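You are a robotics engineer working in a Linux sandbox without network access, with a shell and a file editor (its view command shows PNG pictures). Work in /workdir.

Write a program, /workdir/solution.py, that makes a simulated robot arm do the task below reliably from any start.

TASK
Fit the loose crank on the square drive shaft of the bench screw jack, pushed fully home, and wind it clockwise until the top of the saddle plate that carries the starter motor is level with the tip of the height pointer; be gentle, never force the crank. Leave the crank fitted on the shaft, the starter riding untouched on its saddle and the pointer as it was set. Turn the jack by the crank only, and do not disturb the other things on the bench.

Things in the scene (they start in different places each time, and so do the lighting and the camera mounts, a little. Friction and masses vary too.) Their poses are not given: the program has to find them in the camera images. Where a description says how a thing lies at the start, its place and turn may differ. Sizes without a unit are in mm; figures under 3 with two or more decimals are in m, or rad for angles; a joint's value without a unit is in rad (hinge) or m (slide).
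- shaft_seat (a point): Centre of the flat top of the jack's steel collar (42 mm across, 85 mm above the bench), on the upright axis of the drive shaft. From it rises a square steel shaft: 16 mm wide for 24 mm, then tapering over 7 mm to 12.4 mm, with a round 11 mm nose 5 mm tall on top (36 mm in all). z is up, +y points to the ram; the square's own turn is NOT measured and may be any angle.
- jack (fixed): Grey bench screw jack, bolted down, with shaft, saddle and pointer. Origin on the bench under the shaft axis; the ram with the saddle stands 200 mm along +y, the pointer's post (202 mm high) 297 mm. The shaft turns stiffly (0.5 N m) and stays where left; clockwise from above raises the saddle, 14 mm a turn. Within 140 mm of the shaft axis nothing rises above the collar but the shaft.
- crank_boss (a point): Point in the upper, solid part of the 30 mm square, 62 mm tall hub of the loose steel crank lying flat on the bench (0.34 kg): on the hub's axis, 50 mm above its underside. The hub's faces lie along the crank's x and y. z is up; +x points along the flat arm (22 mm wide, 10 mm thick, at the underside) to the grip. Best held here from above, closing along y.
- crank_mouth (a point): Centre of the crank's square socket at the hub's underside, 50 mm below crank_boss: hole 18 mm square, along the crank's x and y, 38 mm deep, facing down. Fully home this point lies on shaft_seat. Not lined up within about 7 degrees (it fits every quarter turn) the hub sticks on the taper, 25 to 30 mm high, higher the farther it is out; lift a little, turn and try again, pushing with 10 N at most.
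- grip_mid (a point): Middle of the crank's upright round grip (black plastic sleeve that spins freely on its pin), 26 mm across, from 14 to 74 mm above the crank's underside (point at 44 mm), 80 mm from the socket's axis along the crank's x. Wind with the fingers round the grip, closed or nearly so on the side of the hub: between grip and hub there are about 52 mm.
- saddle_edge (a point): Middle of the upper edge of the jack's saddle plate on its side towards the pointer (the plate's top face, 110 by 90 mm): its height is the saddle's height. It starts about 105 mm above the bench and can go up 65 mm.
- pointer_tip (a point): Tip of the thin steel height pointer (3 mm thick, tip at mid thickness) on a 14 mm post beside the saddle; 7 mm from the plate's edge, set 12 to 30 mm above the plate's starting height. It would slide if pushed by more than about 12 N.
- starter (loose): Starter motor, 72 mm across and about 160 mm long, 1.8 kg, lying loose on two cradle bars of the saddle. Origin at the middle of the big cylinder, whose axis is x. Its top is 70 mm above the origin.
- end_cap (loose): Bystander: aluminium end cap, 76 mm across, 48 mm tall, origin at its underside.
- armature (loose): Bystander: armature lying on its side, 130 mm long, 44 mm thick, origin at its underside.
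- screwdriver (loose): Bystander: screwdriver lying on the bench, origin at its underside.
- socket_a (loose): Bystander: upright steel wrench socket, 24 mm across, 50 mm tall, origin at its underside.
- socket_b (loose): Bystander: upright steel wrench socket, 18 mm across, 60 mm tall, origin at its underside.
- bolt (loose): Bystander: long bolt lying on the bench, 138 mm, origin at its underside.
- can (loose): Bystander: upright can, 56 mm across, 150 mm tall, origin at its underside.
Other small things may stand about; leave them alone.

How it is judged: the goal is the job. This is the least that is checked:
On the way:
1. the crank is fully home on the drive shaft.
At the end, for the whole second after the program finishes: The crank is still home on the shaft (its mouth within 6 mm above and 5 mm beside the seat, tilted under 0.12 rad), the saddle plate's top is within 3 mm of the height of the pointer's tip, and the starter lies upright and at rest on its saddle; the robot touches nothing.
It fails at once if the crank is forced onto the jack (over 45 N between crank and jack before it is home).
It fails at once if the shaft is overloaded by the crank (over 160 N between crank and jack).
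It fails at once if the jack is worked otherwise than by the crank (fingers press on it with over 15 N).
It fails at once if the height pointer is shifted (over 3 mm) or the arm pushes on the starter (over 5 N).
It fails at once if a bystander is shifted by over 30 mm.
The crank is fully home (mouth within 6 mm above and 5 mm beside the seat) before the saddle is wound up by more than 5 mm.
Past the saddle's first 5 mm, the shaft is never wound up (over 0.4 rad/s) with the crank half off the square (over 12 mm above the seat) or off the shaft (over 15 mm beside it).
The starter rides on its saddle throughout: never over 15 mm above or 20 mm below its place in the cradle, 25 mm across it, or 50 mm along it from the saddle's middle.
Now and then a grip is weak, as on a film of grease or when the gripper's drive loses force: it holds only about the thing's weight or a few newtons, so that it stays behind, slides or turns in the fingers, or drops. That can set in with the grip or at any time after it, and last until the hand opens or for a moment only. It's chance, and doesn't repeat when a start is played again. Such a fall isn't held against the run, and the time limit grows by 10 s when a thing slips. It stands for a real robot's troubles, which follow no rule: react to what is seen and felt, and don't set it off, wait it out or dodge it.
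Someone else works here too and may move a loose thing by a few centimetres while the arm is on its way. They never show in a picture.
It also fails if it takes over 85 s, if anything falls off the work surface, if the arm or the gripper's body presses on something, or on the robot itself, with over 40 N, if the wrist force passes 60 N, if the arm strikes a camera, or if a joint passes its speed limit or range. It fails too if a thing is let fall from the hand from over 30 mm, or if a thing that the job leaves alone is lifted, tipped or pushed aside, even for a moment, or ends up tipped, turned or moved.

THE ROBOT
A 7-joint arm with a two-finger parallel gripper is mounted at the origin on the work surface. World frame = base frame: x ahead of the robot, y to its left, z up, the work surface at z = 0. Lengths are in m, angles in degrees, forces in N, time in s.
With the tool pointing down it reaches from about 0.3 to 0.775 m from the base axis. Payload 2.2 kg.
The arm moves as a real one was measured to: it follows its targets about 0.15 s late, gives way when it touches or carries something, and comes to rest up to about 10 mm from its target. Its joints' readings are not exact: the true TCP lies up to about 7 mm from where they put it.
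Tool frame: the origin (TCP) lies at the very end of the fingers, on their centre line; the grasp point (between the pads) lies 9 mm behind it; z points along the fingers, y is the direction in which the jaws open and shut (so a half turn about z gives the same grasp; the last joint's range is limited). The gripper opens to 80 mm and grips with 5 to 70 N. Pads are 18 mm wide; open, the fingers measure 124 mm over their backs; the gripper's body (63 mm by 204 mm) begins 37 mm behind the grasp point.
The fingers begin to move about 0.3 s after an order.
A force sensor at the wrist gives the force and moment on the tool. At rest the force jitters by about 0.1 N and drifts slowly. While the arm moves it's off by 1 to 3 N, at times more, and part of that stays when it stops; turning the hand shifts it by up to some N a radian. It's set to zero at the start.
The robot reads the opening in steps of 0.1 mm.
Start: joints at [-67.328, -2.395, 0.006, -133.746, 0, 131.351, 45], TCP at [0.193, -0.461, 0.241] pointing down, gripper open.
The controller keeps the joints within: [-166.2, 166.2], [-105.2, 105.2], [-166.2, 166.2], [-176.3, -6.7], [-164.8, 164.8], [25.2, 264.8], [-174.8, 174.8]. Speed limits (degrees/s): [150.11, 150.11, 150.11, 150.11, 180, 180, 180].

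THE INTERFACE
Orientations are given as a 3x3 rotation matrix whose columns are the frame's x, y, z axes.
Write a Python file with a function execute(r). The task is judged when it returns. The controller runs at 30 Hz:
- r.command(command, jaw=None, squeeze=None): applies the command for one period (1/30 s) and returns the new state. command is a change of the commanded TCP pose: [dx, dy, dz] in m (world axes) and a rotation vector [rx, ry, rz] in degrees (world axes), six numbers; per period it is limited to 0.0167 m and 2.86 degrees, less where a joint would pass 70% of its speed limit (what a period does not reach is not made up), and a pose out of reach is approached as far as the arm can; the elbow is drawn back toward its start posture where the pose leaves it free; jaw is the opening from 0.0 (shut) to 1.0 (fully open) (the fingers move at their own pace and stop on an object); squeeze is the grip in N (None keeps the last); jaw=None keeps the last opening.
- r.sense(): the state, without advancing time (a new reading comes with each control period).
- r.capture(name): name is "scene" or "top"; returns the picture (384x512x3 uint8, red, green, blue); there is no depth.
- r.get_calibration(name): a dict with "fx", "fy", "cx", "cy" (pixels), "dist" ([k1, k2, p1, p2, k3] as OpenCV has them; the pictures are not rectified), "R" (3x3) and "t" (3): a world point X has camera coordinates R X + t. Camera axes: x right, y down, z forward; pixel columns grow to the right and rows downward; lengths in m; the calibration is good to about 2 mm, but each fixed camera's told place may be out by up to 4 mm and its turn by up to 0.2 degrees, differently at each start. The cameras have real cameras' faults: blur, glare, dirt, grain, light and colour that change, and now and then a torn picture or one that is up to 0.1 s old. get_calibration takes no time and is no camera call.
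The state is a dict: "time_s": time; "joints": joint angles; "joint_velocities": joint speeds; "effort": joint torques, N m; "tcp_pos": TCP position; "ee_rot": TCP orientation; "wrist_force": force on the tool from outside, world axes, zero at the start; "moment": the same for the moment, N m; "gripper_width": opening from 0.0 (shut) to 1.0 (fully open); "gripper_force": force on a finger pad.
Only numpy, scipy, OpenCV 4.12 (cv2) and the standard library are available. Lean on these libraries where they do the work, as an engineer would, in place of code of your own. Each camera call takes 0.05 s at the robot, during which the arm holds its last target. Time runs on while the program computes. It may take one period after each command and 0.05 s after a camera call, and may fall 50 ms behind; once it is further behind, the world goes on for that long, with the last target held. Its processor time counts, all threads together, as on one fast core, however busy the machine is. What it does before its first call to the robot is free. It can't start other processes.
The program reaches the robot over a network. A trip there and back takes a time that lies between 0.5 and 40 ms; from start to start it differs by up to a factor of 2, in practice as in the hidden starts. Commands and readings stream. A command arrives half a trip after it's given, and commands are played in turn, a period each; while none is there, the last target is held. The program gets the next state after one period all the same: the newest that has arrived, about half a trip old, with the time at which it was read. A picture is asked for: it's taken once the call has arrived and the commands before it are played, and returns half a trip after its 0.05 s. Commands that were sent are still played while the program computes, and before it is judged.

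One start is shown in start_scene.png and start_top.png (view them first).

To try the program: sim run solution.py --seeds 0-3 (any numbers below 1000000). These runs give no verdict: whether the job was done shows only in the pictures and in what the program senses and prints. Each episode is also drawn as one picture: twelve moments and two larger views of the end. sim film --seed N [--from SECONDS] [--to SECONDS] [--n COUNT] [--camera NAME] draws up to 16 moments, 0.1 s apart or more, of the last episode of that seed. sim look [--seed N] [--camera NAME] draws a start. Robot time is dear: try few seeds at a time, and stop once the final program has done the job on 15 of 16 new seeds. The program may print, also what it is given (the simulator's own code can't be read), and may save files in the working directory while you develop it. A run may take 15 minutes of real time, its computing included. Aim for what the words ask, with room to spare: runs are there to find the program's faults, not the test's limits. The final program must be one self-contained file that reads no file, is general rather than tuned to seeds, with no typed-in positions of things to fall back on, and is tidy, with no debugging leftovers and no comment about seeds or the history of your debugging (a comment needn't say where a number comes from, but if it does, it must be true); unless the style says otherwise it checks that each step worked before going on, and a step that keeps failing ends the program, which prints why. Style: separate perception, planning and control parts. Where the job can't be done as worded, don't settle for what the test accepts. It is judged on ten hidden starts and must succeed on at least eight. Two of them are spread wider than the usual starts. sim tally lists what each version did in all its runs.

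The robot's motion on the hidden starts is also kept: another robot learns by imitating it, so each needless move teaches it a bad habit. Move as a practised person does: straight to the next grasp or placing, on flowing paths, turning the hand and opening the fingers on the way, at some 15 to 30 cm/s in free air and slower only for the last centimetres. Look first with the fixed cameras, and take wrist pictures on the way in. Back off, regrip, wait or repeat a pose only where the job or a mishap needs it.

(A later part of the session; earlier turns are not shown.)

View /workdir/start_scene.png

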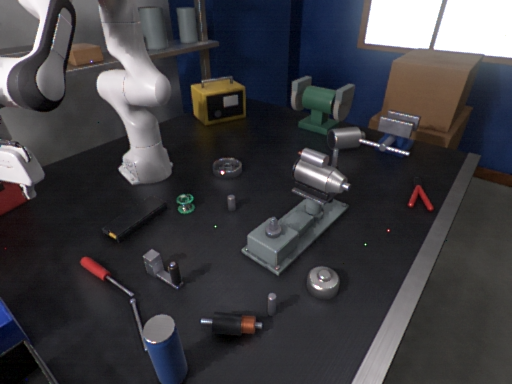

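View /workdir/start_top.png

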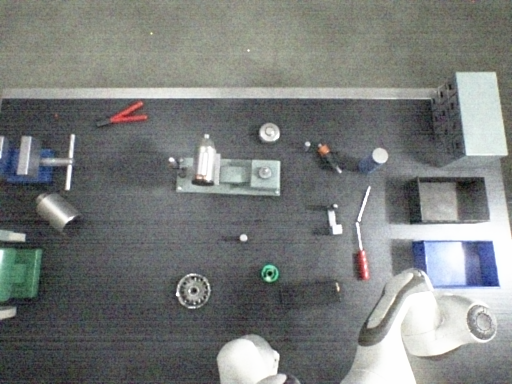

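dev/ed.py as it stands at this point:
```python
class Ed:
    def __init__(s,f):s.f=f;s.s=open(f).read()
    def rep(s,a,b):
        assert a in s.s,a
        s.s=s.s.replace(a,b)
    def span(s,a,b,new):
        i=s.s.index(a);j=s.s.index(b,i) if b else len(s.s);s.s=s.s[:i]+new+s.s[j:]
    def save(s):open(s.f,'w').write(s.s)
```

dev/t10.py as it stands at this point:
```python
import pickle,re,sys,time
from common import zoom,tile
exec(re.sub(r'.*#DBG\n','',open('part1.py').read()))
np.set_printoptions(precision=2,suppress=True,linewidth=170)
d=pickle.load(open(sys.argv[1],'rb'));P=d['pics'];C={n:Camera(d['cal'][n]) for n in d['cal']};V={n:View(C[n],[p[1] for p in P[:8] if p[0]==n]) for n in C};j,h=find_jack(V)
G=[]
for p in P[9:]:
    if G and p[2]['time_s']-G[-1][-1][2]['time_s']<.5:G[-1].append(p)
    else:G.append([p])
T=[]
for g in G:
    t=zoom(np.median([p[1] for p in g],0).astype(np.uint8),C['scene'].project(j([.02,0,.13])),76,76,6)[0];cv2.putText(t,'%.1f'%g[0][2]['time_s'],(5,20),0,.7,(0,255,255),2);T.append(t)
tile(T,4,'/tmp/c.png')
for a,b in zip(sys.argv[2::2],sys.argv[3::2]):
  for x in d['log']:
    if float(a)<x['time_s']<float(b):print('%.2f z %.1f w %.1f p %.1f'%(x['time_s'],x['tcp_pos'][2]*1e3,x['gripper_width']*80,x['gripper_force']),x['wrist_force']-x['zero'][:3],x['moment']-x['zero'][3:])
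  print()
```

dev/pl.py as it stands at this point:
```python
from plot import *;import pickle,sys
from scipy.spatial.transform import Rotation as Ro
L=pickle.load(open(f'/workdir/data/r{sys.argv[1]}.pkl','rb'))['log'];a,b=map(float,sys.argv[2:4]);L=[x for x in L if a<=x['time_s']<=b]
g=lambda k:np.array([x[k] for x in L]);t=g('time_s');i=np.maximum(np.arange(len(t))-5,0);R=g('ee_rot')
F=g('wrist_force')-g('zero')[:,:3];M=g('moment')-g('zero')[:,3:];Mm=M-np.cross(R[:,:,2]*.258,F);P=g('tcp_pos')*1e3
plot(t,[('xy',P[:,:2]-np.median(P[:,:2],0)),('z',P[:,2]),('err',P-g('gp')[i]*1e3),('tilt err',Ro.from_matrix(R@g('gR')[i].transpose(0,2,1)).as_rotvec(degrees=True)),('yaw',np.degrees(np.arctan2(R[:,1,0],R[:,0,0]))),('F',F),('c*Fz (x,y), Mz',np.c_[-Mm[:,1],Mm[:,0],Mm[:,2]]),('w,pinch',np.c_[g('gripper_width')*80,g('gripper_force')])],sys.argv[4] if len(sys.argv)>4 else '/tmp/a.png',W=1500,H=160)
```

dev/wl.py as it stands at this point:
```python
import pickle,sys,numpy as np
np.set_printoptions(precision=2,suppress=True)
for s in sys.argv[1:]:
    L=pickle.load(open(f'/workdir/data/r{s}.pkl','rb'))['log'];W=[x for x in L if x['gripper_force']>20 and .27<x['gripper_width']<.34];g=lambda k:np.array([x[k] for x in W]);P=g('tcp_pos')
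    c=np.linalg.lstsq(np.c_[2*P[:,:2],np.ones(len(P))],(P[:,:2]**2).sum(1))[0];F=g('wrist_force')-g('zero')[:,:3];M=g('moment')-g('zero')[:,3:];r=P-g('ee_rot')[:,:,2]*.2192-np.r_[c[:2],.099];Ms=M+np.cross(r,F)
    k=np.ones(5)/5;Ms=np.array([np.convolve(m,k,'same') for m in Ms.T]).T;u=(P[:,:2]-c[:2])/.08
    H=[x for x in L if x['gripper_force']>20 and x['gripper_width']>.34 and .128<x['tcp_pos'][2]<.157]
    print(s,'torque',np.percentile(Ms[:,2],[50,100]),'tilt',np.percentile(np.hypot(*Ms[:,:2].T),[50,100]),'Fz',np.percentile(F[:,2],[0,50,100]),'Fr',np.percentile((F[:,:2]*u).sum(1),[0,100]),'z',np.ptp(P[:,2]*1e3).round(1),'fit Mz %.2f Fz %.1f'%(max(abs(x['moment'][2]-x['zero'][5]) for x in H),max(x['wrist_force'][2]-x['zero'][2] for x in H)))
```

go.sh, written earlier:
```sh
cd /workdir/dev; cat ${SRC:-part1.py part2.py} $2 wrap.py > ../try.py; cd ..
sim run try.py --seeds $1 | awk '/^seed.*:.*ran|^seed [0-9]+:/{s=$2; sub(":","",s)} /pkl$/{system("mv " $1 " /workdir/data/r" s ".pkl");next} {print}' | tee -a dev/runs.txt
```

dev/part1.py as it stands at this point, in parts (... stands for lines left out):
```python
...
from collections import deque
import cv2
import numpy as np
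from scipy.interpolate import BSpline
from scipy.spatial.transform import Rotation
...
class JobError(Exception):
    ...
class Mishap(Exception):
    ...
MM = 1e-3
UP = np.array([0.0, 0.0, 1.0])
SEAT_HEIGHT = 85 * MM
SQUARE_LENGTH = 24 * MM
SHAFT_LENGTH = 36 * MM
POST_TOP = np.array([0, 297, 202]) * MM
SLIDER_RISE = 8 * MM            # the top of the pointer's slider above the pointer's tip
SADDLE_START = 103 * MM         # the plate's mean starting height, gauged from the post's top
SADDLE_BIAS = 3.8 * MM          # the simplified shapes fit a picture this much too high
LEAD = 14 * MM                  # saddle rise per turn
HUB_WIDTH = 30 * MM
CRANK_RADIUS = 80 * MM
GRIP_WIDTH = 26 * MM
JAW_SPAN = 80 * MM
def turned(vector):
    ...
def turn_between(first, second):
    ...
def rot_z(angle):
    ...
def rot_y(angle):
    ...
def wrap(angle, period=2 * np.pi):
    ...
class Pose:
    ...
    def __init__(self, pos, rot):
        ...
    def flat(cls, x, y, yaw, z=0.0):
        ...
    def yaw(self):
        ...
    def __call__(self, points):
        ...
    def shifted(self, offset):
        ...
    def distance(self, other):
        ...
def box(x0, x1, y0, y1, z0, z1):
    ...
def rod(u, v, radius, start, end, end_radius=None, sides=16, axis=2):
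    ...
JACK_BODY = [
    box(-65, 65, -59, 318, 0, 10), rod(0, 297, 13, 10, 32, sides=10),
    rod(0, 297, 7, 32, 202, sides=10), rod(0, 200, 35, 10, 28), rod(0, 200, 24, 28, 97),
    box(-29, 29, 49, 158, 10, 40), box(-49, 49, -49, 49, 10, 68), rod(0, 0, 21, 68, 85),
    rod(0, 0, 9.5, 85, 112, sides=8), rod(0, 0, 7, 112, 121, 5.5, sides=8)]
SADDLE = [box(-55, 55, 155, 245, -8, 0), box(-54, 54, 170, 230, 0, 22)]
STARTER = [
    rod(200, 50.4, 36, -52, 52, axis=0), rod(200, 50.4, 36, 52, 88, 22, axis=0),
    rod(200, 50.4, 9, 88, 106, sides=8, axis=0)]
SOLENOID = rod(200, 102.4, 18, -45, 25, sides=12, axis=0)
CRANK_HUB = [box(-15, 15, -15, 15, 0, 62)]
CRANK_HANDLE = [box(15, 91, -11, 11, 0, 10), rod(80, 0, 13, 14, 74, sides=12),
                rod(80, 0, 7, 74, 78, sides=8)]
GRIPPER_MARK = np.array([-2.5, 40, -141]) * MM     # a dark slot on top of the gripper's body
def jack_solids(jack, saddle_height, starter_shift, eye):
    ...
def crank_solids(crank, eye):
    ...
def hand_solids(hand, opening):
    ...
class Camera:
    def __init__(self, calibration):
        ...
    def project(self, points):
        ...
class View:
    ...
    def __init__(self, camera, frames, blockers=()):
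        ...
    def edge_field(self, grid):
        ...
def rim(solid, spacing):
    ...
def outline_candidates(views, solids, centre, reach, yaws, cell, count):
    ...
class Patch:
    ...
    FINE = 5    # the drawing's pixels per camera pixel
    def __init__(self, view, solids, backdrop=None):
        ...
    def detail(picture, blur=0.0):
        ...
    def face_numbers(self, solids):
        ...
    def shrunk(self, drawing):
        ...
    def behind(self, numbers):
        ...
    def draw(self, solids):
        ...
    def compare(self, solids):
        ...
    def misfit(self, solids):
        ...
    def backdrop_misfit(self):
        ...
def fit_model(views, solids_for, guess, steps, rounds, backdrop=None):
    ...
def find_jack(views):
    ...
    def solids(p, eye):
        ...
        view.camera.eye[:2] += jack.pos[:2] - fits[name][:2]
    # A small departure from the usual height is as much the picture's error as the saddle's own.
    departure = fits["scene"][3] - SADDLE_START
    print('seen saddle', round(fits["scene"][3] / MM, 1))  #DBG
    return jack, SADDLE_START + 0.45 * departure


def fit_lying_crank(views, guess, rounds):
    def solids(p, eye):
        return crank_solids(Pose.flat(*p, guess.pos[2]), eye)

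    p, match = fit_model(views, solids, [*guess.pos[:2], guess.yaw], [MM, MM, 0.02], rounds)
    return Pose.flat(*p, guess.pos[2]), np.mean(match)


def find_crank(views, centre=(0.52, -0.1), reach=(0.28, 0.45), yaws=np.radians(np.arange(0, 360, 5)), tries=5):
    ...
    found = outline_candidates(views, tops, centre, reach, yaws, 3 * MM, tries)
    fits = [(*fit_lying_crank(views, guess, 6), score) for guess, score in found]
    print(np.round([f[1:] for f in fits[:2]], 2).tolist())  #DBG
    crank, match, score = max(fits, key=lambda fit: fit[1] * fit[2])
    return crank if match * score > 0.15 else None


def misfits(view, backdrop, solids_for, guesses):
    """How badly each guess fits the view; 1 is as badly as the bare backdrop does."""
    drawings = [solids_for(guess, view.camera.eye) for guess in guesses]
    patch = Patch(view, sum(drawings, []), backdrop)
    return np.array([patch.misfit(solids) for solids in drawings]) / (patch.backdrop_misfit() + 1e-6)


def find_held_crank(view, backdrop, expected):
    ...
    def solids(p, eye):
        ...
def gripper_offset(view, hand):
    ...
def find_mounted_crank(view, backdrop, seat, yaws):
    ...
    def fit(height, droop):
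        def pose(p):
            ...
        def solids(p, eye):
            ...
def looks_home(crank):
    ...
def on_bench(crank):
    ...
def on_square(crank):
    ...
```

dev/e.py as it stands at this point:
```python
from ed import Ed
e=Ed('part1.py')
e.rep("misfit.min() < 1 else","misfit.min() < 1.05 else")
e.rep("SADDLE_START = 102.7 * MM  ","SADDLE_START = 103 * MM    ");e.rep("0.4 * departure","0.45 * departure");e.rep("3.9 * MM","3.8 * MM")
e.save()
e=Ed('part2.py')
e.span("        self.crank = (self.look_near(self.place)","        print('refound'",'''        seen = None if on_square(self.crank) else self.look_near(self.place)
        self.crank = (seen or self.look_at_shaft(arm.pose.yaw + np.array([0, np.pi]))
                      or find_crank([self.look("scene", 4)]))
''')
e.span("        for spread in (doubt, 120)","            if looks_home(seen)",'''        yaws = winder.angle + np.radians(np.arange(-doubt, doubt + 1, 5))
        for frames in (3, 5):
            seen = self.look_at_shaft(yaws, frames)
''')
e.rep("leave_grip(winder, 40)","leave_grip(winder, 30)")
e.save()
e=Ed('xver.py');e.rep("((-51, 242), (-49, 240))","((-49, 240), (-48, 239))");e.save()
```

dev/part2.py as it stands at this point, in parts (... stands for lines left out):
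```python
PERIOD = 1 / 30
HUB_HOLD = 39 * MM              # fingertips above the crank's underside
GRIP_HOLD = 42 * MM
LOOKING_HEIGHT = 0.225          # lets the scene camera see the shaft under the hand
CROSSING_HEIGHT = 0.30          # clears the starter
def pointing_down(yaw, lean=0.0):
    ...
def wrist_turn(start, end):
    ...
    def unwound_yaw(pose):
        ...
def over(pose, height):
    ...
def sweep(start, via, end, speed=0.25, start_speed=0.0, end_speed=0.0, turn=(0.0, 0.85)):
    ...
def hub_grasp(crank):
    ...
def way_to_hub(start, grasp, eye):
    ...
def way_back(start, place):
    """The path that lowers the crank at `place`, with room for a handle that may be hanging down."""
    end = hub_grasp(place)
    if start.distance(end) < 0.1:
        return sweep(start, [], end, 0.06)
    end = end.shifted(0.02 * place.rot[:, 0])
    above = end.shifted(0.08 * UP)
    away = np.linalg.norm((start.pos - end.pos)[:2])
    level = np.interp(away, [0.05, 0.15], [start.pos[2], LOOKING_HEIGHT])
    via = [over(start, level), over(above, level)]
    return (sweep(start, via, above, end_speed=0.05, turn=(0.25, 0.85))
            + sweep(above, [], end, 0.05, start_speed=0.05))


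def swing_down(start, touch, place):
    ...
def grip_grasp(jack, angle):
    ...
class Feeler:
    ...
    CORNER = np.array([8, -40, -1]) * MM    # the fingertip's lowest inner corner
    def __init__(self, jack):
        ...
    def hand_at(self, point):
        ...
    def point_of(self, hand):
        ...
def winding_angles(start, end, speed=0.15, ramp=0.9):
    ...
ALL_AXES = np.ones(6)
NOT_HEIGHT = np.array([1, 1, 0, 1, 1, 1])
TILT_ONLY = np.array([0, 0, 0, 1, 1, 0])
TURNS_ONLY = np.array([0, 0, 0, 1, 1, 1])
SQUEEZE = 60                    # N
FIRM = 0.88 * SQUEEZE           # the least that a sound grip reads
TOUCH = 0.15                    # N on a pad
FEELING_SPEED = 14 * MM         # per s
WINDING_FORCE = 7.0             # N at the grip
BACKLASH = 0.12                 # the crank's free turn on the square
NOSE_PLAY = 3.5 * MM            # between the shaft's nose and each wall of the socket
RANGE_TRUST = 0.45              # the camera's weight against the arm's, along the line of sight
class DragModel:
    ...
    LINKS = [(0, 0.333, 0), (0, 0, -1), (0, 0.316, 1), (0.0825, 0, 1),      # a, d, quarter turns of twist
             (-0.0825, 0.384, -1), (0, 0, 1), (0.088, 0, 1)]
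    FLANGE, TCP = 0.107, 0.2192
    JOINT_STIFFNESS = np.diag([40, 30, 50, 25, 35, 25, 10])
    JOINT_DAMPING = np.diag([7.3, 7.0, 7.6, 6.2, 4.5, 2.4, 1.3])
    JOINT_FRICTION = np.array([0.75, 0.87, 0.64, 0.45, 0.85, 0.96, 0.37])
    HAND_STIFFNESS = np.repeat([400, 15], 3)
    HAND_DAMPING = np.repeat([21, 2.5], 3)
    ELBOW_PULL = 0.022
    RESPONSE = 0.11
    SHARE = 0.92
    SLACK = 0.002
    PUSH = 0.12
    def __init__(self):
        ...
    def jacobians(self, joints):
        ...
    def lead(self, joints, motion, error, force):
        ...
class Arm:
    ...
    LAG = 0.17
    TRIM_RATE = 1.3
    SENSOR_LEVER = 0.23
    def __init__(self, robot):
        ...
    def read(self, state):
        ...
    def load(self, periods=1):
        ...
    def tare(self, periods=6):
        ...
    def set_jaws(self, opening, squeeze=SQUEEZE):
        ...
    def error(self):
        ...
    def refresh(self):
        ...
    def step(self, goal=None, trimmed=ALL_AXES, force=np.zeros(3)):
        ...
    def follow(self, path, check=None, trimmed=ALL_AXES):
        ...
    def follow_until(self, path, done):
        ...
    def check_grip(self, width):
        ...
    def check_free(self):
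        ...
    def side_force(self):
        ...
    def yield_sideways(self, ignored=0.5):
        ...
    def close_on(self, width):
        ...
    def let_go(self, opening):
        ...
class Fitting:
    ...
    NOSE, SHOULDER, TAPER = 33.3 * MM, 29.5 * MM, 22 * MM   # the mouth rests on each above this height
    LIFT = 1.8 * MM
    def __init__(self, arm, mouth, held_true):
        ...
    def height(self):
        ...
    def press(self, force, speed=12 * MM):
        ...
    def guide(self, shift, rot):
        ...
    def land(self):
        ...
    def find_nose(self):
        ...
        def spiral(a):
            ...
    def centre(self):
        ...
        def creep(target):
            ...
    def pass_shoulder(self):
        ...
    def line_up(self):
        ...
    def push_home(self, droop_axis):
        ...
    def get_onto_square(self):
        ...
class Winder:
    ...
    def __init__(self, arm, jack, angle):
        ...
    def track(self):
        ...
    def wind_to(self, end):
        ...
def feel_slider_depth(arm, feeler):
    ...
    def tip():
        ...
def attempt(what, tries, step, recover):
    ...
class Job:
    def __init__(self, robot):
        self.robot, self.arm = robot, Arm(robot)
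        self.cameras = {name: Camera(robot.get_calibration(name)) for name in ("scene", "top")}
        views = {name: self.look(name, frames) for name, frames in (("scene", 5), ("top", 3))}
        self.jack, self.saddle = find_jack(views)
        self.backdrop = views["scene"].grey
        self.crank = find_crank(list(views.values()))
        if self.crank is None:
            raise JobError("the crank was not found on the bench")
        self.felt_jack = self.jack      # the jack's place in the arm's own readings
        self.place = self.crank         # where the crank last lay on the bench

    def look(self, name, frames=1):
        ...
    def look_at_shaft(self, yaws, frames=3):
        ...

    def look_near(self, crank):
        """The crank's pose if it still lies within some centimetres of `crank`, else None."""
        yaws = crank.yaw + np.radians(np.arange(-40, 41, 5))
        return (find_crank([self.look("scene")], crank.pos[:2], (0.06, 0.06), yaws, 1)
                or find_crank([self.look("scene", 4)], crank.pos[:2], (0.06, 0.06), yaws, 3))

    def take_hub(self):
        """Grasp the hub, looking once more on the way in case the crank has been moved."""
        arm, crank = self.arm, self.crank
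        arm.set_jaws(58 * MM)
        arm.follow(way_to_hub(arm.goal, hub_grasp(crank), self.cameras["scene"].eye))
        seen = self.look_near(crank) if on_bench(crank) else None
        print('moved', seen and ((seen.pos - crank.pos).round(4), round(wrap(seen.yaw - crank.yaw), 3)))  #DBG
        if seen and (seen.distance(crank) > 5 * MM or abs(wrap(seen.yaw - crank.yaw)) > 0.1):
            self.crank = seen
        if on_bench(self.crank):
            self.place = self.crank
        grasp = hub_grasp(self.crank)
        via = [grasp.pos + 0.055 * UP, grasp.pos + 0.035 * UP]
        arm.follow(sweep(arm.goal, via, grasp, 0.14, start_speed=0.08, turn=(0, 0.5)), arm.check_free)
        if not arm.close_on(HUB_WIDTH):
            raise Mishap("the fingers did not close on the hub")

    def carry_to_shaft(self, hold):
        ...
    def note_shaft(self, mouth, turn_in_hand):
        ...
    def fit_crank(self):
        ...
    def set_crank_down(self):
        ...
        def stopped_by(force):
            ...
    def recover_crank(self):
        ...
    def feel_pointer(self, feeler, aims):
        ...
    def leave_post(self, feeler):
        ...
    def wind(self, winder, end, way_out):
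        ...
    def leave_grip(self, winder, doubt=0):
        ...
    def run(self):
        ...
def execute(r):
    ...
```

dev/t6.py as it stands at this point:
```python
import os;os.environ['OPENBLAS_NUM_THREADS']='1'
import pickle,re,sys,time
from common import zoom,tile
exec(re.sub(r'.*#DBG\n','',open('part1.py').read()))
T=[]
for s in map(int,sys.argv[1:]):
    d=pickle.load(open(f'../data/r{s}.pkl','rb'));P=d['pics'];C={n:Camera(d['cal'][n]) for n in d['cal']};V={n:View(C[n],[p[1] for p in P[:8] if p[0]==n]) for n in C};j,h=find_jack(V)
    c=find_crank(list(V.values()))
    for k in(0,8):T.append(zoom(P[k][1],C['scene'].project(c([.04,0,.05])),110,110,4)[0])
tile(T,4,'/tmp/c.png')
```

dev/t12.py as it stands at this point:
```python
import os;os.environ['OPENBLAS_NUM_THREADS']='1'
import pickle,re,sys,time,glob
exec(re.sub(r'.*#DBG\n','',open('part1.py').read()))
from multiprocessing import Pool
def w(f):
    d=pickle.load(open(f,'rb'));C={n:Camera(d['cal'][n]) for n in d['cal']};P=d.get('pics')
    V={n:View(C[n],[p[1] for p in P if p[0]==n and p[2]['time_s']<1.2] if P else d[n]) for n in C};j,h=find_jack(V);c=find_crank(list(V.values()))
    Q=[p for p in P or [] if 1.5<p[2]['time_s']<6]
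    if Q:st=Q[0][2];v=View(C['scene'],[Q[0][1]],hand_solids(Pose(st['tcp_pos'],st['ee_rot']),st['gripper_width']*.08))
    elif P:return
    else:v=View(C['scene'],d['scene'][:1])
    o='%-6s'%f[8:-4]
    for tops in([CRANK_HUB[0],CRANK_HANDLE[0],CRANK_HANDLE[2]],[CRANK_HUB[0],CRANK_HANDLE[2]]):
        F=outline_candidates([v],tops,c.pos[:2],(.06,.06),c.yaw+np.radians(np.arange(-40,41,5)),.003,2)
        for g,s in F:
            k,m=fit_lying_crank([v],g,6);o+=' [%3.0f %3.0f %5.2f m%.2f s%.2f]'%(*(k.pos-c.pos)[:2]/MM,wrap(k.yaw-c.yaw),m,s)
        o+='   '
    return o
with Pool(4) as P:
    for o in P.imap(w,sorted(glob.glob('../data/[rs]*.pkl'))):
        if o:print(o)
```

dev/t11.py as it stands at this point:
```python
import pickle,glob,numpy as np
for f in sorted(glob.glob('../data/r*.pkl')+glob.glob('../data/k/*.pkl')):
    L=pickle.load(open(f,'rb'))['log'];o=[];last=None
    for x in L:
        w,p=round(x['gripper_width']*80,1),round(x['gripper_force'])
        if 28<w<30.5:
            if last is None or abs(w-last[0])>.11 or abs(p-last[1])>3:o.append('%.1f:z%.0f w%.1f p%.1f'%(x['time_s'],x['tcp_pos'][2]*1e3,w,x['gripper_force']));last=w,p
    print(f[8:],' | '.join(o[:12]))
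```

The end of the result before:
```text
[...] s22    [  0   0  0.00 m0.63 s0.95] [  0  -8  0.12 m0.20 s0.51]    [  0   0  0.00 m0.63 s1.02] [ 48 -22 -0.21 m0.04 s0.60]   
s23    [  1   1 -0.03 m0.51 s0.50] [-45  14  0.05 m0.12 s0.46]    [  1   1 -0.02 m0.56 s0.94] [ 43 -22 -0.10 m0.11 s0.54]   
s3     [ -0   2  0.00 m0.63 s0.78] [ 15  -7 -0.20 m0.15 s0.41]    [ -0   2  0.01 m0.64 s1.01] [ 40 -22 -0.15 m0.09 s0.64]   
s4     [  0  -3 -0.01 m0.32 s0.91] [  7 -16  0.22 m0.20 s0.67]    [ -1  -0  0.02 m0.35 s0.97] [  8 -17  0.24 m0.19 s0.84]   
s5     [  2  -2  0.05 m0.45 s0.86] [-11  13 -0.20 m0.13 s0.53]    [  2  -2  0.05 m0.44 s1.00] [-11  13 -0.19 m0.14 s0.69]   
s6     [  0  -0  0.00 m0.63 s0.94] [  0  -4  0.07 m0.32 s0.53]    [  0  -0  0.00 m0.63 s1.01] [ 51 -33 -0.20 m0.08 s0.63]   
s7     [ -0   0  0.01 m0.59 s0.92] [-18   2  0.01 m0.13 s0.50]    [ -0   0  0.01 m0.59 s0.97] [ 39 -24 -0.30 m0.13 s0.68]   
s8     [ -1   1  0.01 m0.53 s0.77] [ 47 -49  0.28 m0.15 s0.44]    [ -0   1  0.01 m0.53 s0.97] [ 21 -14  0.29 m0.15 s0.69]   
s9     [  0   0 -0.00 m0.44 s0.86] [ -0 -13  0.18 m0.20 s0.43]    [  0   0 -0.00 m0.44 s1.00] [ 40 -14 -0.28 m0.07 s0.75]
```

```bash
cd /workdir/dev && cat > e.py <<'E'
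from ed import Ed
e=Ed('part1.py')
e.span("def fit_lying_crank","def misfits",'''def find_crank(views, near=None, tries=5):
    """Return the pose of the crank lying flat on the bench, anywhere or near a pose, or None."""
    def solids(p, eye):
        return crank_solids(Pose.flat(*p), eye)

    if near:
        region = near.pos[:2], (0.06, 0.06), near.yaw + np.radians(np.arange(-40, 41, 5))
    else:
        region = (0.52, -0.1), (0.28, 0.45), np.radians(np.arange(0, 360, 5))
    (hub,), (arm, _, knob), fits = CRANK_HUB, CRANK_HANDLE, []
    for tops, trust in (([hub, arm, knob], 1.0), ([hub, knob], 0.8)):     # the grip may hide the arm
        for guess, score in outline_candidates(views, tops, *region, 3 * MM, tries):
            p, match = fit_model(views, solids, [*guess.pos[:2], guess.yaw], [MM, MM, 0.02], 6)
            fits.append((trust * score * np.mean(match), *p))
        if max(fits)[0] > 0.25:
            break
    quality, *p = max(fits)
    print('crank', round(quality, 2), len(fits))  #DBG
    return Pose.flat(*p) if quality > 0.15 else None


''')
e.rep("SADDLE_START = 103 * MM    ","SADDLE_START = 102.5 * MM  ");e.rep("3.8 * MM","4.4 * MM");e.rep("0.45 * departure","0.35 * departure")
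e.save()
e=Ed('part2.py')
e.span("        yaws = crank.yaw + np","    def take_hub",'''        return find_crank([self.look("scene")], crank, 1) or find_crank([self.look("scene", 4)], crank, 3)

''')
e.rep('''    end = end.shifted(0.02 * place.rot[:, 0])
''','')
e.save()
E
python3 e.py; cat > t13.py <<'E'
import os;os.environ['OPENBLAS_NUM_THREADS']='1'
import pickle,re,sys,time,glob
exec(re.sub(r'.*#DBG\n','',open('part1.py').read()))
from multiprocessing import Pool
def w(f):
    d=pickle.load(open(f,'rb'));C={n:Camera(d['cal'][n]) for n in d['cal']};P=d.get('pics')
    V={n:View(C[n],[p[1] for p in P if p[0]==n and p[2]['time_s']<1.2] if P else d[n]) for n in C};j,h=find_jack(V);c=find_crank(list(V.values()));k=find_crank([V['scene']])
    return '%s %.1f %s;'%(f[8:-4],h/MM,k and round(k.distance(c)/MM))
with Pool(4) as P:print(*P.map(w,sorted(glob.glob('../data/[rs]*.pkl'))))
E
python3 t13.py; bash go.sh 38,46,28,89 xver.py
```

```text
r0 102.7 3; r1 103.4 0; r10 102.5 0; r11 103.2 0; r12 102.5 0; r13 102.1 0; r14 102.6 0; r15 102.1 1; r16 102.3 1; r18 101.9 1; r2 102.6 2; r20 102.5 0; r3 102.9 2; r38 103.2 0; r4 103.7 1; r5 102.2 3; r58 102.4 1; r6 102.6 0; r7 103.2 1; r70 102.9 1; r73 103.6 3; r8 102.2 4; r9 102.9 0; r98 101.8 1; s0 102.7 2; s1 103.4 0; s10 102.5 0; s11 103.1 0; s12 102.5 1; s13 101.9 1; s14 102.5 0; s15 102.1 1; s16 102.3 1; s17 101.6 3; s18 101.8 1; s19 102.1 0; s2 102.6 1; s20 102.5 1; s21 101.9 1; s22 102.5 0; s23 102.5 1; s3 102.9 2; s4 103.5 1; s5 102.3 2; s6 102.7 0; s7 103.2 1; s8 102.2 4; s9 102.6 0;
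seed 38: ran (61.81 s, 1.28 s of it while the program computed)
  peaks (forces smoothed over 0.04 s; joint_speed as a share of its limit): {'wrist_N': 16.36, 'joint_speed': 0.4}; upsets: ['crank was moved 34 mm at 2.2 s']
  printed:
    seen saddle 104.5
    crank 0.37 5
    crank 0.3 2
    moved (array([ 0.0042, -0.0329,  0.    ]), np.float64(-0.005))
    While fitting the crank: the grip on the crank went weak
    touchdown [ 0.376 -0.383  0.039] 5.2583
    release at [ 0.376 -0.383  0.039] 0.03 5.2583
    crank 0.39 2
    refound [ 0.377 -0.379  0.   ] 7.275
    crank 0.39 2
    moved (array([-0., -0.,  0.]), np.float64(0.0))
    While fitting the crank: the grip on the crank went weak
    touchdown [ 0.377 -0.379  0.051] 15.1083
    release at [ 0.371 -0.376  0.046] 0.03 15.6417
    crank 0.43 2
    refound [ 0.37  -0.373  0.   ] 17.625
    crank 0.3 1
    moved (array([-0.,  0.,  0.]), np.float64(0.003))
    droop 0.004 0.38 [-0.0018  0.0046]
    held [ 0.0017 -0.0047  0.    ] [0.0011 0.     0.0379] 23.4
    touch 0.0292 24.875
    spiral 0.0
    rest 0.0292 24.9
    reverse 0.0267 25.8
    seated -0.0001 29.5417 False [ 0.001  0.    -1.   ]
    aim error [ 0.8 -1.1] from jack [ 0.8 -0.6]
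    mounted [-0.0055  0.0003 -0.066   0.0186] [0.846 1.078]
    post [0.7 6.9 5.9] 34.425
    edge -1.8 5.9 35.6917
    slider [  1.5  -2.5 -61.5] -1.8 0.4 [ 0.4 -0.2  0.5] 38.6917
    pointer 0.1265 saddle 0.1032
    ANGLE 12.9
    short -0.078 49.125
    mounted [ 1.26001e+01 -0.00000e+00  1.25748e+01  9.30000e-03] [0.841 1.084]
    Done: the crank is home and the saddle is wound up by 23.4 mm.
    job time 50.9
    VERIFY plate-pointer [-0.7 -0.6] true start [102.5 102.6]
seed 46: ran (49.8 s, 1.7 s of it while the program computed)
  peaks (forces smoothed over 0.04 s; joint_speed as a share of its limit): {'wrist_N': 17.73, 'joint_speed': 0.43}
  printed:
    seen saddle 103.9
    crank 0.29 10
    crank 0.21 2
    moved (array([-0.0008,  0.0009,  0.    ]), np.float64(0.003))
    droop 0.018 0.45 [-0.0012  0.0078]
    held [ 0.0045 -0.0065  0.    ] [0.003  0.     0.0381] 9.175
    touch 0.0298 10.7167
    spiral 0.0
    rest 0.0298 10.8
    centred 13.05
    rest 0.0294 13.5
    seated -0.0 17.85 False [-0.001  0.001 -1.   ]
    aim error [ 0.6 -1.4] from jack [ 0.4 -1.7]
    mounted [0.0045 0.0013 0.0137 0.0157] [0.65 0.86]
    post [0.9 7.2 6. ] 22.1667
    edge -1.2 6.0 23.4333
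    slider [  0.9  -2.5 -58.2] -2.1 1.2 [-0.9 -1.4  1.4] 26.1667
    pointer 0.1298 saddle 0.103
    ANGLE -7.7
    short -0.04 37.2333
    mounted [1.26081e+01 1.90000e-03 1.25976e+01 1.46000e-02] [0.866 1.069]
    Done: the crank is home and the saddle is wound up by 26.9 mm.
    job time 39.0
    VERIFY plate-pointer [0.1 0.4] true start [103.1 103.3]
seed 28: ran (49.38 s, 2.1 s of it while the program computed)
  peaks (forces smoothed over 0.04 s; joint_speed as a share of its limit): {'wrist_N': 11.54, 'joint_speed': 0.28}
  printed:
    seen saddle 101.6
    crank 0.53 5
    crank 0.54 1
    moved (array([-0.    ,  0.0006,  0.    ]), np.float64(0.016))
    droop -0.009 0.53 [-0.0025  0.0116]
    held [ 0.0043 -0.0111  0.    ] [0.0023 0.     0.0389] 9.2083
    touch 0.0303 10.7333
    spiral 0.0
    rest 0.0301 10.8
    centred 13.0333
    rest 0.0293 13.5
    seated 0.0005 17.3667 False [ 0.001  0.001 -1.   ]
    aim error [0.8 0.8] from jack [ 2.1 -5.5]
    mounted [-0.0531  0.0008  0.0709  0.0167] [0.625 1.135]
    post [1.7 7.5 8.4] 21.85
    edge -1.7 8.4 23.0833
    slider [  0.9  -3.6 -55.3] -1.7 0.8 [-0.  -0.8  0.8] 25.75
    pointer 0.1303 saddle 0.1022
    ANGLE -10.0
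    short -0.06 37.4833
    mounted [1.26023e+01 7.00000e-04 1.27410e+01 8.60000e-03] [0.666 0.999]
    Done: the crank is home and the saddle is wound up by 28.1 mm.
    job time 39.2417
    VERIFY plate-pointer [-1.5 -0.5] true start [100.7 101.7]
seed 89: ran (48.13 s, 1.22 s of it while the program computed)
  peaks (forces smoothed over 0.04 s; joint_speed as a share of its limit): {'wrist_N': 13.58, 'joint_speed': 0.42}; upsets: ['crank was moved 17 mm at 3.3 s']
  printed:
    seen saddle 100.0
    crank 0.44 5
    crank 0.3 1
    moved (array([ 0.0126, -0.0164,  0.    ]), np.float64(0.02))
    droop 0.011 0.49 [-0.0056  0.0038]
    held [-0.0026 -0.0063  0.    ] [-0.0013  0.      0.038 ] 8.6083
    touch 0.031 9.9667
    spiral 0.0
    rest 0.031 10.0
    centred 11.4
    rest 0.0292 12.1
    seated 0.0006 16.8667 False [-0. -0. -1.]
    aim error [0.1 2.4] from jack [ 4.  -3.6]
    mounted [0.0115 0.0005 0.0444 0.0095] [0.647 1.01 ]
    post [0.8 6.8 9. ] 21.2167
    edge -3.1 9.0 22.5833
    slider [  0.8  -5.7 -63.3] -3.1 1.3 [-0.4 -1.8  1.4] 26.05
    pointer 0.1217 saddle 0.1016
    ANGLE 12.4
    short -0.033 35.85
    mounted [ 6.3318e+00 -3.0000e-04  6.3657e+00  2.0000e-02] [0.654 0.845]
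    Done: the crank is home and the saddle is wound up by 20.1 mm.
    job time 37.625
    VERIFY plate-pointer [-1.7 -1.3] true start [ 99.9 100.3]
seed 28 drawn, picture: /workdir/pics/film_90_28.png
seed 38 drawn, picture: /workdir/pics/film_90_38.png
seed 46 drawn, picture: /workdir/pics/film_90_46.png
seed 89 drawn, picture: /workdir/pics/film_90_89.png
4 run
```

```bash
cd /workdir/dev && python3 t11.py | grep -E "^r(38|46|28|89|58|98)"; python3 t10.py ../data/r38.pkl 4.95 5.3; python3 pl.py 38 9.5 31 /tmp/a.png; python3 t6.py 46 38; python3 wl.py 38 46 28 89 58 98 70
```

View /tmp/a.png

View /tmp/c.png

```text
r28.pkl 6.3:z39 w30.0 p58.3 | 6.3:z39 w29.8 p58.2 | 12.1:z155 w30.0 p58.5 | 12.1:z155 w29.8 p58.3 | 17.7:z125 w30.1 p26.4 | 29.5:z126 w28.9 p0.2 | 39.8:z264 w28.3 p0.0
r38.pkl 4.8:z39 w30.0 p58.2 | 5.0:z39 w29.7 p33.7 | 5.1:z39 w29.7 p18.5 | 5.2:z39 w29.7 p15.4 | 9.8:z38 w29.8 p58.7 | 11.5:z187 w29.7 p37.5 | 11.5:z188 w29.5 p60.0 | 15.2:z51 w29.7 p15.0 | 15.7:z44 w29.5 p60.0 | 20.1:z38 w29.8 p58.8 | 42.3:z125 w29.8 p0.0 | 49.5:z127 w28.2 p0.0
r46.pkl 5.9:z38 w29.5 p59.6 | 18.2:z123 w29.7 p24.9 | 29.5:z127 w28.9 p0.0 | 39.6:z265 w28.3 p0.0
r58.pkl 5.2:z38 w29.7 p59.0 | 16.2:z125 w29.8 p26.5 | 27.9:z126 w28.9 p0.4 | 38.5:z263 w28.3 p0.0
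r89.pkl 5.7:z38 w29.7 p58.4 | 5.7:z38 w29.5 p59.4 | 29.8:z127 w29.8 p0.4 | 36.2:z129 w28.2 p0.2 | 38.2:z262 w29.1 p0.0
r98.pkl 5.7:z38 w29.5 p59.2 | 29.5:z127 w29.8 p1.1 | 36.6:z128 w28.2 p0.1 | 38.6:z263 w29.1 p0.0
4.96 z 38.7 w 30.0 p 58.1 [ 0.68 -1.06 -0.22] [-0.25 -0.16 -0.01]
4.99 z 38.7 w 30.0 p 58.0 [ 0.77 -1.1  -0.14] [-0.25 -0.17 -0.02]
5.03 z 38.6 w 29.7 p 33.7 [-1.04  0.46  1.96] [0.03 0.19 0.13]
5.06 z 38.6 w 29.7 p 18.5 [-0.3  -0.63 -0.25] [-0.16  0.07  0.02]
5.09 z 38.7 w 29.7 p 16.1 [-0.03 -0.9  -0.68] [-0.21 -0.    0.03]
5.12 z 38.7 w 29.7 p 15.5 [-0.08 -0.79 -1.03] [-0.19  0.01  0.03]
5.16 z 39.0 w 29.7 p 15.4 [-0.72 -0.12 -0.85] [-0.07  0.11  0.02]
5.19 z 39.3 w 29.7 p 15.4 [-0.63 -0.38 -0.23] [-0.05  0.07  0.05]
5.22 z 39.3 w 29.7 p 15.3 [-0.94 -0.47  0.54] [-0.15  0.18  0.02]
5.26 z 39.3 w 29.7 p 15.3 [-0.59 -0.42  0.08] [-0.11  0.11  0.02]
5.29 z 39.3 w 29.7 p 15.3 [-0.68 -0.41  0.69] [-0.12  0.13  0.03]

38 torque [0.65 0.82] tilt [0.3  0.48] Fz [-5.66  0.89  5.57] Fr [-3.79  4.62] z 1.8 fit Mz 0.07 Fz 5.0
46 torque [0.66 0.73] tilt [0.21 0.41] Fz [-6.62  0.74  6.04] Fr [-5.95  2.29] z 1.5 fit Mz 0.06 Fz 4.4
28 torque [0.63 0.8 ] tilt [0.35 0.62] Fz [-7.17  0.9   6.03] Fr [-6.49  3.65] z 2.0 fit Mz 0.06 Fz 4.0
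89 torque [0.61 0.74] tilt [0.26 0.65] Fz [-5.11  1.3   5.78] Fr [-3.98  3.46] z 2.6 fit Mz 0.06 Fz 4.8
58 torque [0.65 0.72] tilt [0.25 0.5 ] Fz [-6.04  0.97  5.78] Fr [-4.92  3.38] z 1.9 fit Mz 0.06 Fz 3.3
98 torque [0.62 0.73] tilt [0.24 0.45] Fz [-5.74  0.94  5.41] Fr [-5.6   3.58] z 1.7 fit Mz 0.09 Fz 6.9
70 torque [0.64 0.74] tilt [0.16 0.46] Fz [-6.46  1.3   5.79] Fr [-4.99  2.8 ] z 1.3 fit Mz 0.03 Fz 4.4
```

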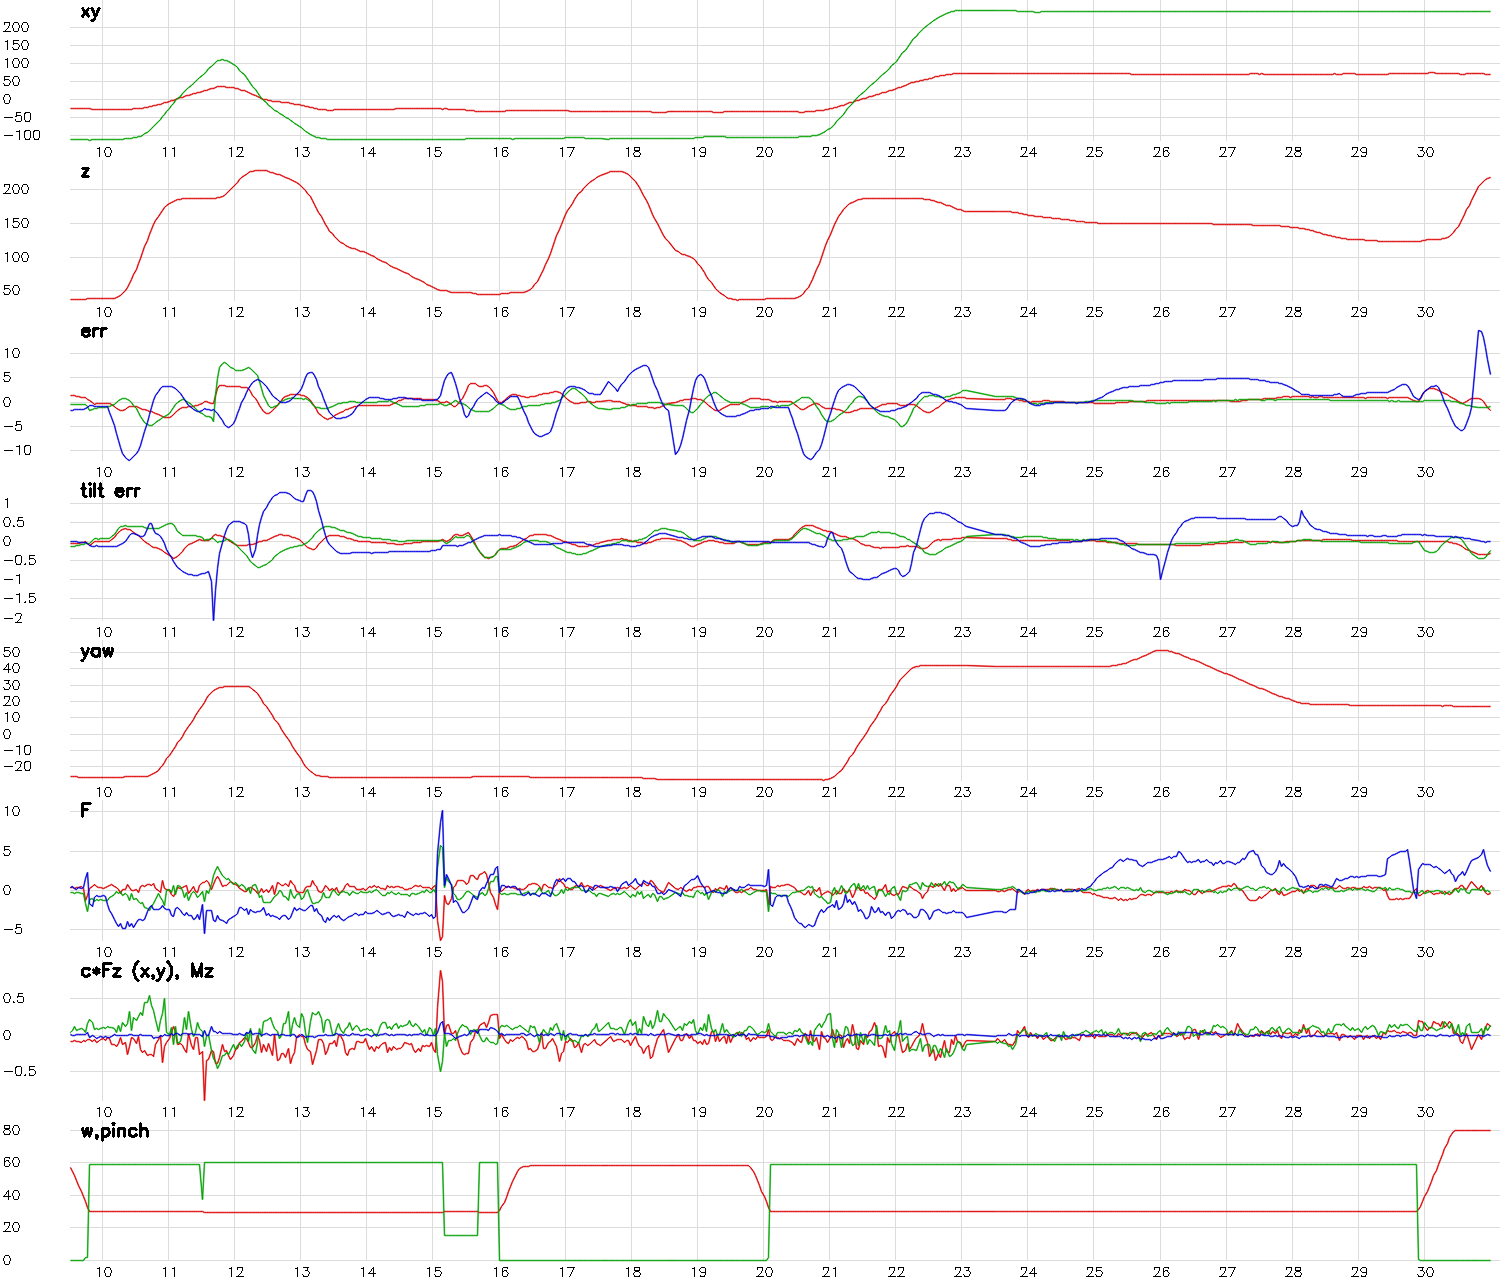

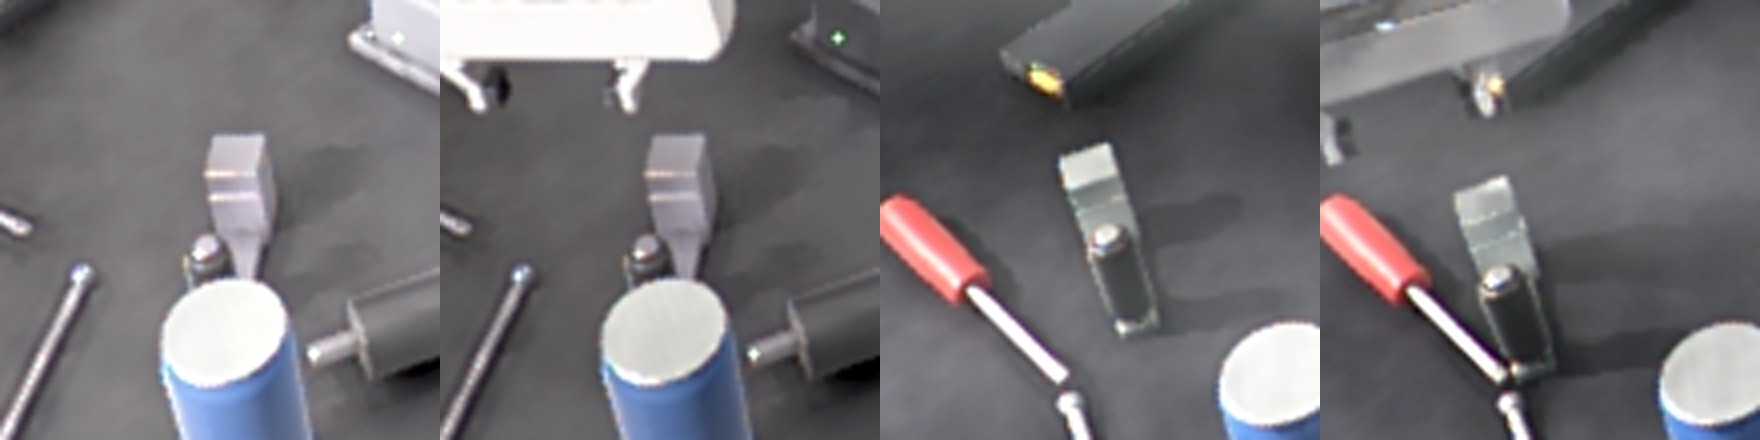

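```bash
cd /workdir/dev && cat > e.py <<'E'
from ed import Ed
e=Ed('part1.py')
e.rep("def misfits(",'''def find_hub(view, near):
    """Return the pose of a crank shifted from `near`, with its handle hidden, or None."""
    def solids(p, eye):
        return [Pose.flat(*p, near.yaw)(s) for s in CRANK_HUB]

    fits = []
    for guess, score in outline_candidates([view], CRANK_HUB, near.pos[:2], (0.05, 0.05), [near.yaw], 3 * MM, 2):
        p, (match,) = fit_model([view], solids, guess.pos[:2], [MM, MM], 6)
        fits.append((score * match, *p))
    quality, *p = max(fits)
    print('hub', np.round([f[0] for f in fits], 2))  #DBG
    return Pose.flat(*p, near.yaw) if quality > 0.25 else None


def misfits(''')
e.save()
e=Ed('part2.py')
e.span("        return find_crank([self.look(\"scene\")], crank, 1)","    def take_hub",'''        seen = find_crank([self.look("scene")], crank, 1)
        if seen is None:
            view = self.look("scene", 4)
            seen = find_crank([view], crank, 3) or find_hub(view, crank)
        return seen

''')
e.rep('find_crank(list(views.values()))','find_crank(list(views.values())) or find_crank([views["top"]])')
e.save()
E
python3 e.py; cat > t13.py <<'E'
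import os;os.environ['OPENBLAS_NUM_THREADS']='1'
import pickle,re,sys,time,glob,builtins
exec(open('part1.py').read())
O=[];print=lambda *a:O.append(' '.join(map(str,a)))
from multiprocessing import Pool
def w(f):
    O.clear();d=pickle.load(open(f,'rb'));C={n:Camera(d['cal'][n]) for n in d['cal']};P=d.get('pics')
    V={n:View(C[n],[p[1] for p in P if p[0]==n and p[2]['time_s']<1.2] if P else d[n]) for n in C};j,h=find_jack(V);c=find_crank(list(V.values()));k=find_crank([V['top']]);print(k and round(k.distance(c)/MM))
    Q=[p for p in P or [] if 1.5<p[2]['time_s']<6];v=V['scene']
    if Q:st=Q[0][2];v=View(C['scene'],[Q[0][1]],hand_solids(Pose(st['tcp_pos'],st['ee_rot']),st['gripper_width']*.08))
    a=find_crank([v],c,1);k=find_hub(v,c);print(k and round(k.distance(a)/MM))
    return f[8:-4]+' '+' | '.join(O[1:])
with Pool(4) as P:builtins.print(*P.map(w,sorted(glob.glob('../data/r*.pkl')+glob.glob('../data/s[12]?.pkl'))),sep='\n')
E
python3 t13.py
```

```text
r0 crank 0.29 5 | crank 0.47 5 | 2 | crank 0.27 2 | hub [0.21 0.06] | None
r1 crank 0.49 5 | crank 0.51 5 | 2 | crank 0.53 1 | hub [0.71 0.  ] | 0
r10 crank 0.54 5 | crank 0.54 5 | 1 | crank 0.52 1 | hub [0.43 0.02] | 1
r11 crank 0.45 5 | crank 0.47 5 | 3 | crank 0.52 1 | hub [0.51 0.01] | 0
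r12 crank 0.4 5 | crank 0.57 5 | 2 | crank 0.31 1 | hub [0.52 0.06] | 0
r13 crank 0.51 5 | crank 0.65 5 | 0 | crank 0.38 1 | hub [0.27 0.02] | 1
r14 crank 0.4 5 | crank 0.51 5 | 0 | crank 0.31 2 | hub [0.36 0.06] | 0
r15 crank 0.48 5 | crank 0.56 5 | 2 | crank 0.36 1 | hub [0.29 0.02] | 0
r16 crank 0.54 5 | crank 0.62 5 | 1 | crank 0.41 1 | hub [0.39 0.01] | 0
r18 crank 0.37 5 | crank 0.48 5 | 1 | crank 0.28 1 | hub [0.27 0.02] | 0
r2 crank 0.47 5 | crank 0.61 5 | 1 | crank 0.37 1 | hub [0.34 0.02] | 0
r20 crank 0.35 5 | crank 0.31 5 | 1 | crank 0.17 2 | hub [0.02 0.01] | None
r28 crank 0.53 5 | crank 0.56 5 | 1 | crank 0.54 1 | hub [0.42 0.04] | 0
r3 crank 0.43 5 | crank 0.56 5 | 1 | crank 0.52 1 | hub [0.44 0.03] | 0
r38 crank 0.37 5 | crank 0.52 5 | 1 | crank 0.3 2 | hub [0.33 0.05] | 0
r4 crank 0.47 5 | crank 0.63 5 | 0 | crank 0.24 2 | hub [0.18 0.01] | None
r46 crank 0.29 10 | crank 0.37 5 | 1 | crank 0.21 2 | hub [0.31 0.02] | 0
r5 crank 0.4 5 | crank 0.61 5 | 0 | crank 0.33 1 | hub [0.44 0.02] | 0
r58 crank 0.45 5 | crank 0.59 5 | 1 | crank 0.3 1 | hub [0.25 0.01] | None
r6 crank 0.59 5 | crank 0.58 5 | 1 | crank 0.58 1 | hub [0.52 0.01] | 0
r7 crank 0.47 5 | crank 0.51 5 | 2 | crank 0.53 1 | hub [0.46 0.03] | 1
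r70 crank 0.3 5 | crank 0.41 5 | 1 | crank 0.24 2 | hub [0.05 0.15] | None
r73 crank 0.34 5 | crank 0.53 5 | 1 | crank 0.31 1 | hub [0.26 0.03] | 0
r8 crank 0.26 10 | crank 0.44 5 | 2 | crank 0.36 1 | hub [0.29 0.05] | 1
r89 crank 0.44 5 | crank 0.56 5 | 1 | crank 0.3 1 | hub [0.19 0.01] | None
r9 crank 0.39 5 | crank 0.44 5 | 3 | crank 0.29 2 | hub [0.37 0.02] | 0
r98 crank 0.41 5 | crank 0.66 5 | 3 | crank 0.35 1 | hub [0.3  0.05] | 0
s10 crank 0.55 5 | crank 0.55 5 | 1 | crank 0.54 1 | hub [0.44 0.01] | 1
s11 crank 0.48 5 | crank 0.47 5 | 2 | crank 0.53 1 | hub [0.5  0.01] | 0
s12 crank 0.41 5 | crank 0.59 5 | 3 | crank 0.29 1 | hub [0.46 0.06] | 1
s13 crank 0.51 5 | crank 0.65 5 | 0 | crank 0.4 1 | hub [0.38 0.03] | 0
s14 crank 0.38 5 | crank 0.48 5 | 1 | crank 0.32 1 | hub [0.51 0.09] | 0
s15 crank 0.48 5 | crank 0.56 5 | 2 | crank 0.49 1 | hub [0.56 0.03] | 0
s16 crank 0.55 5 | crank 0.63 5 | 1 | crank 0.51 1 | hub [0.47 0.01] | 0
s17 crank 0.37 5 | crank 0.53 5 | 3 | crank 0.33 1 | hub [0.26 0.04] | 1
s18 crank 0.38 5 | crank 0.48 5 | 1 | crank 0.29 1 | hub [0.27 0.01] | 1
s19 crank 0.46 5 | crank 0.55 5 | 3 | crank 0.55 1 | hub [0.51 0.  ] | 0
s20 crank 0.37 5 | crank 0.36 5 | 1 | crank 0.39 1 | hub [0.4 0. ] | 0
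s21 crank 0.3 5 | crank 0.53 5 | 4 | crank 0.28 1 | hub [0.47 0.06] | 1
s22 crank 0.44 5 | crank 0.47 5 | 3 | crank 0.6 1 | hub [0.55 0.  ] | 0
s23 crank 0.47 10 | crank 0.51 5 | 1 | crank 0.25 1 | hub [0.41 0.15] | 1
```

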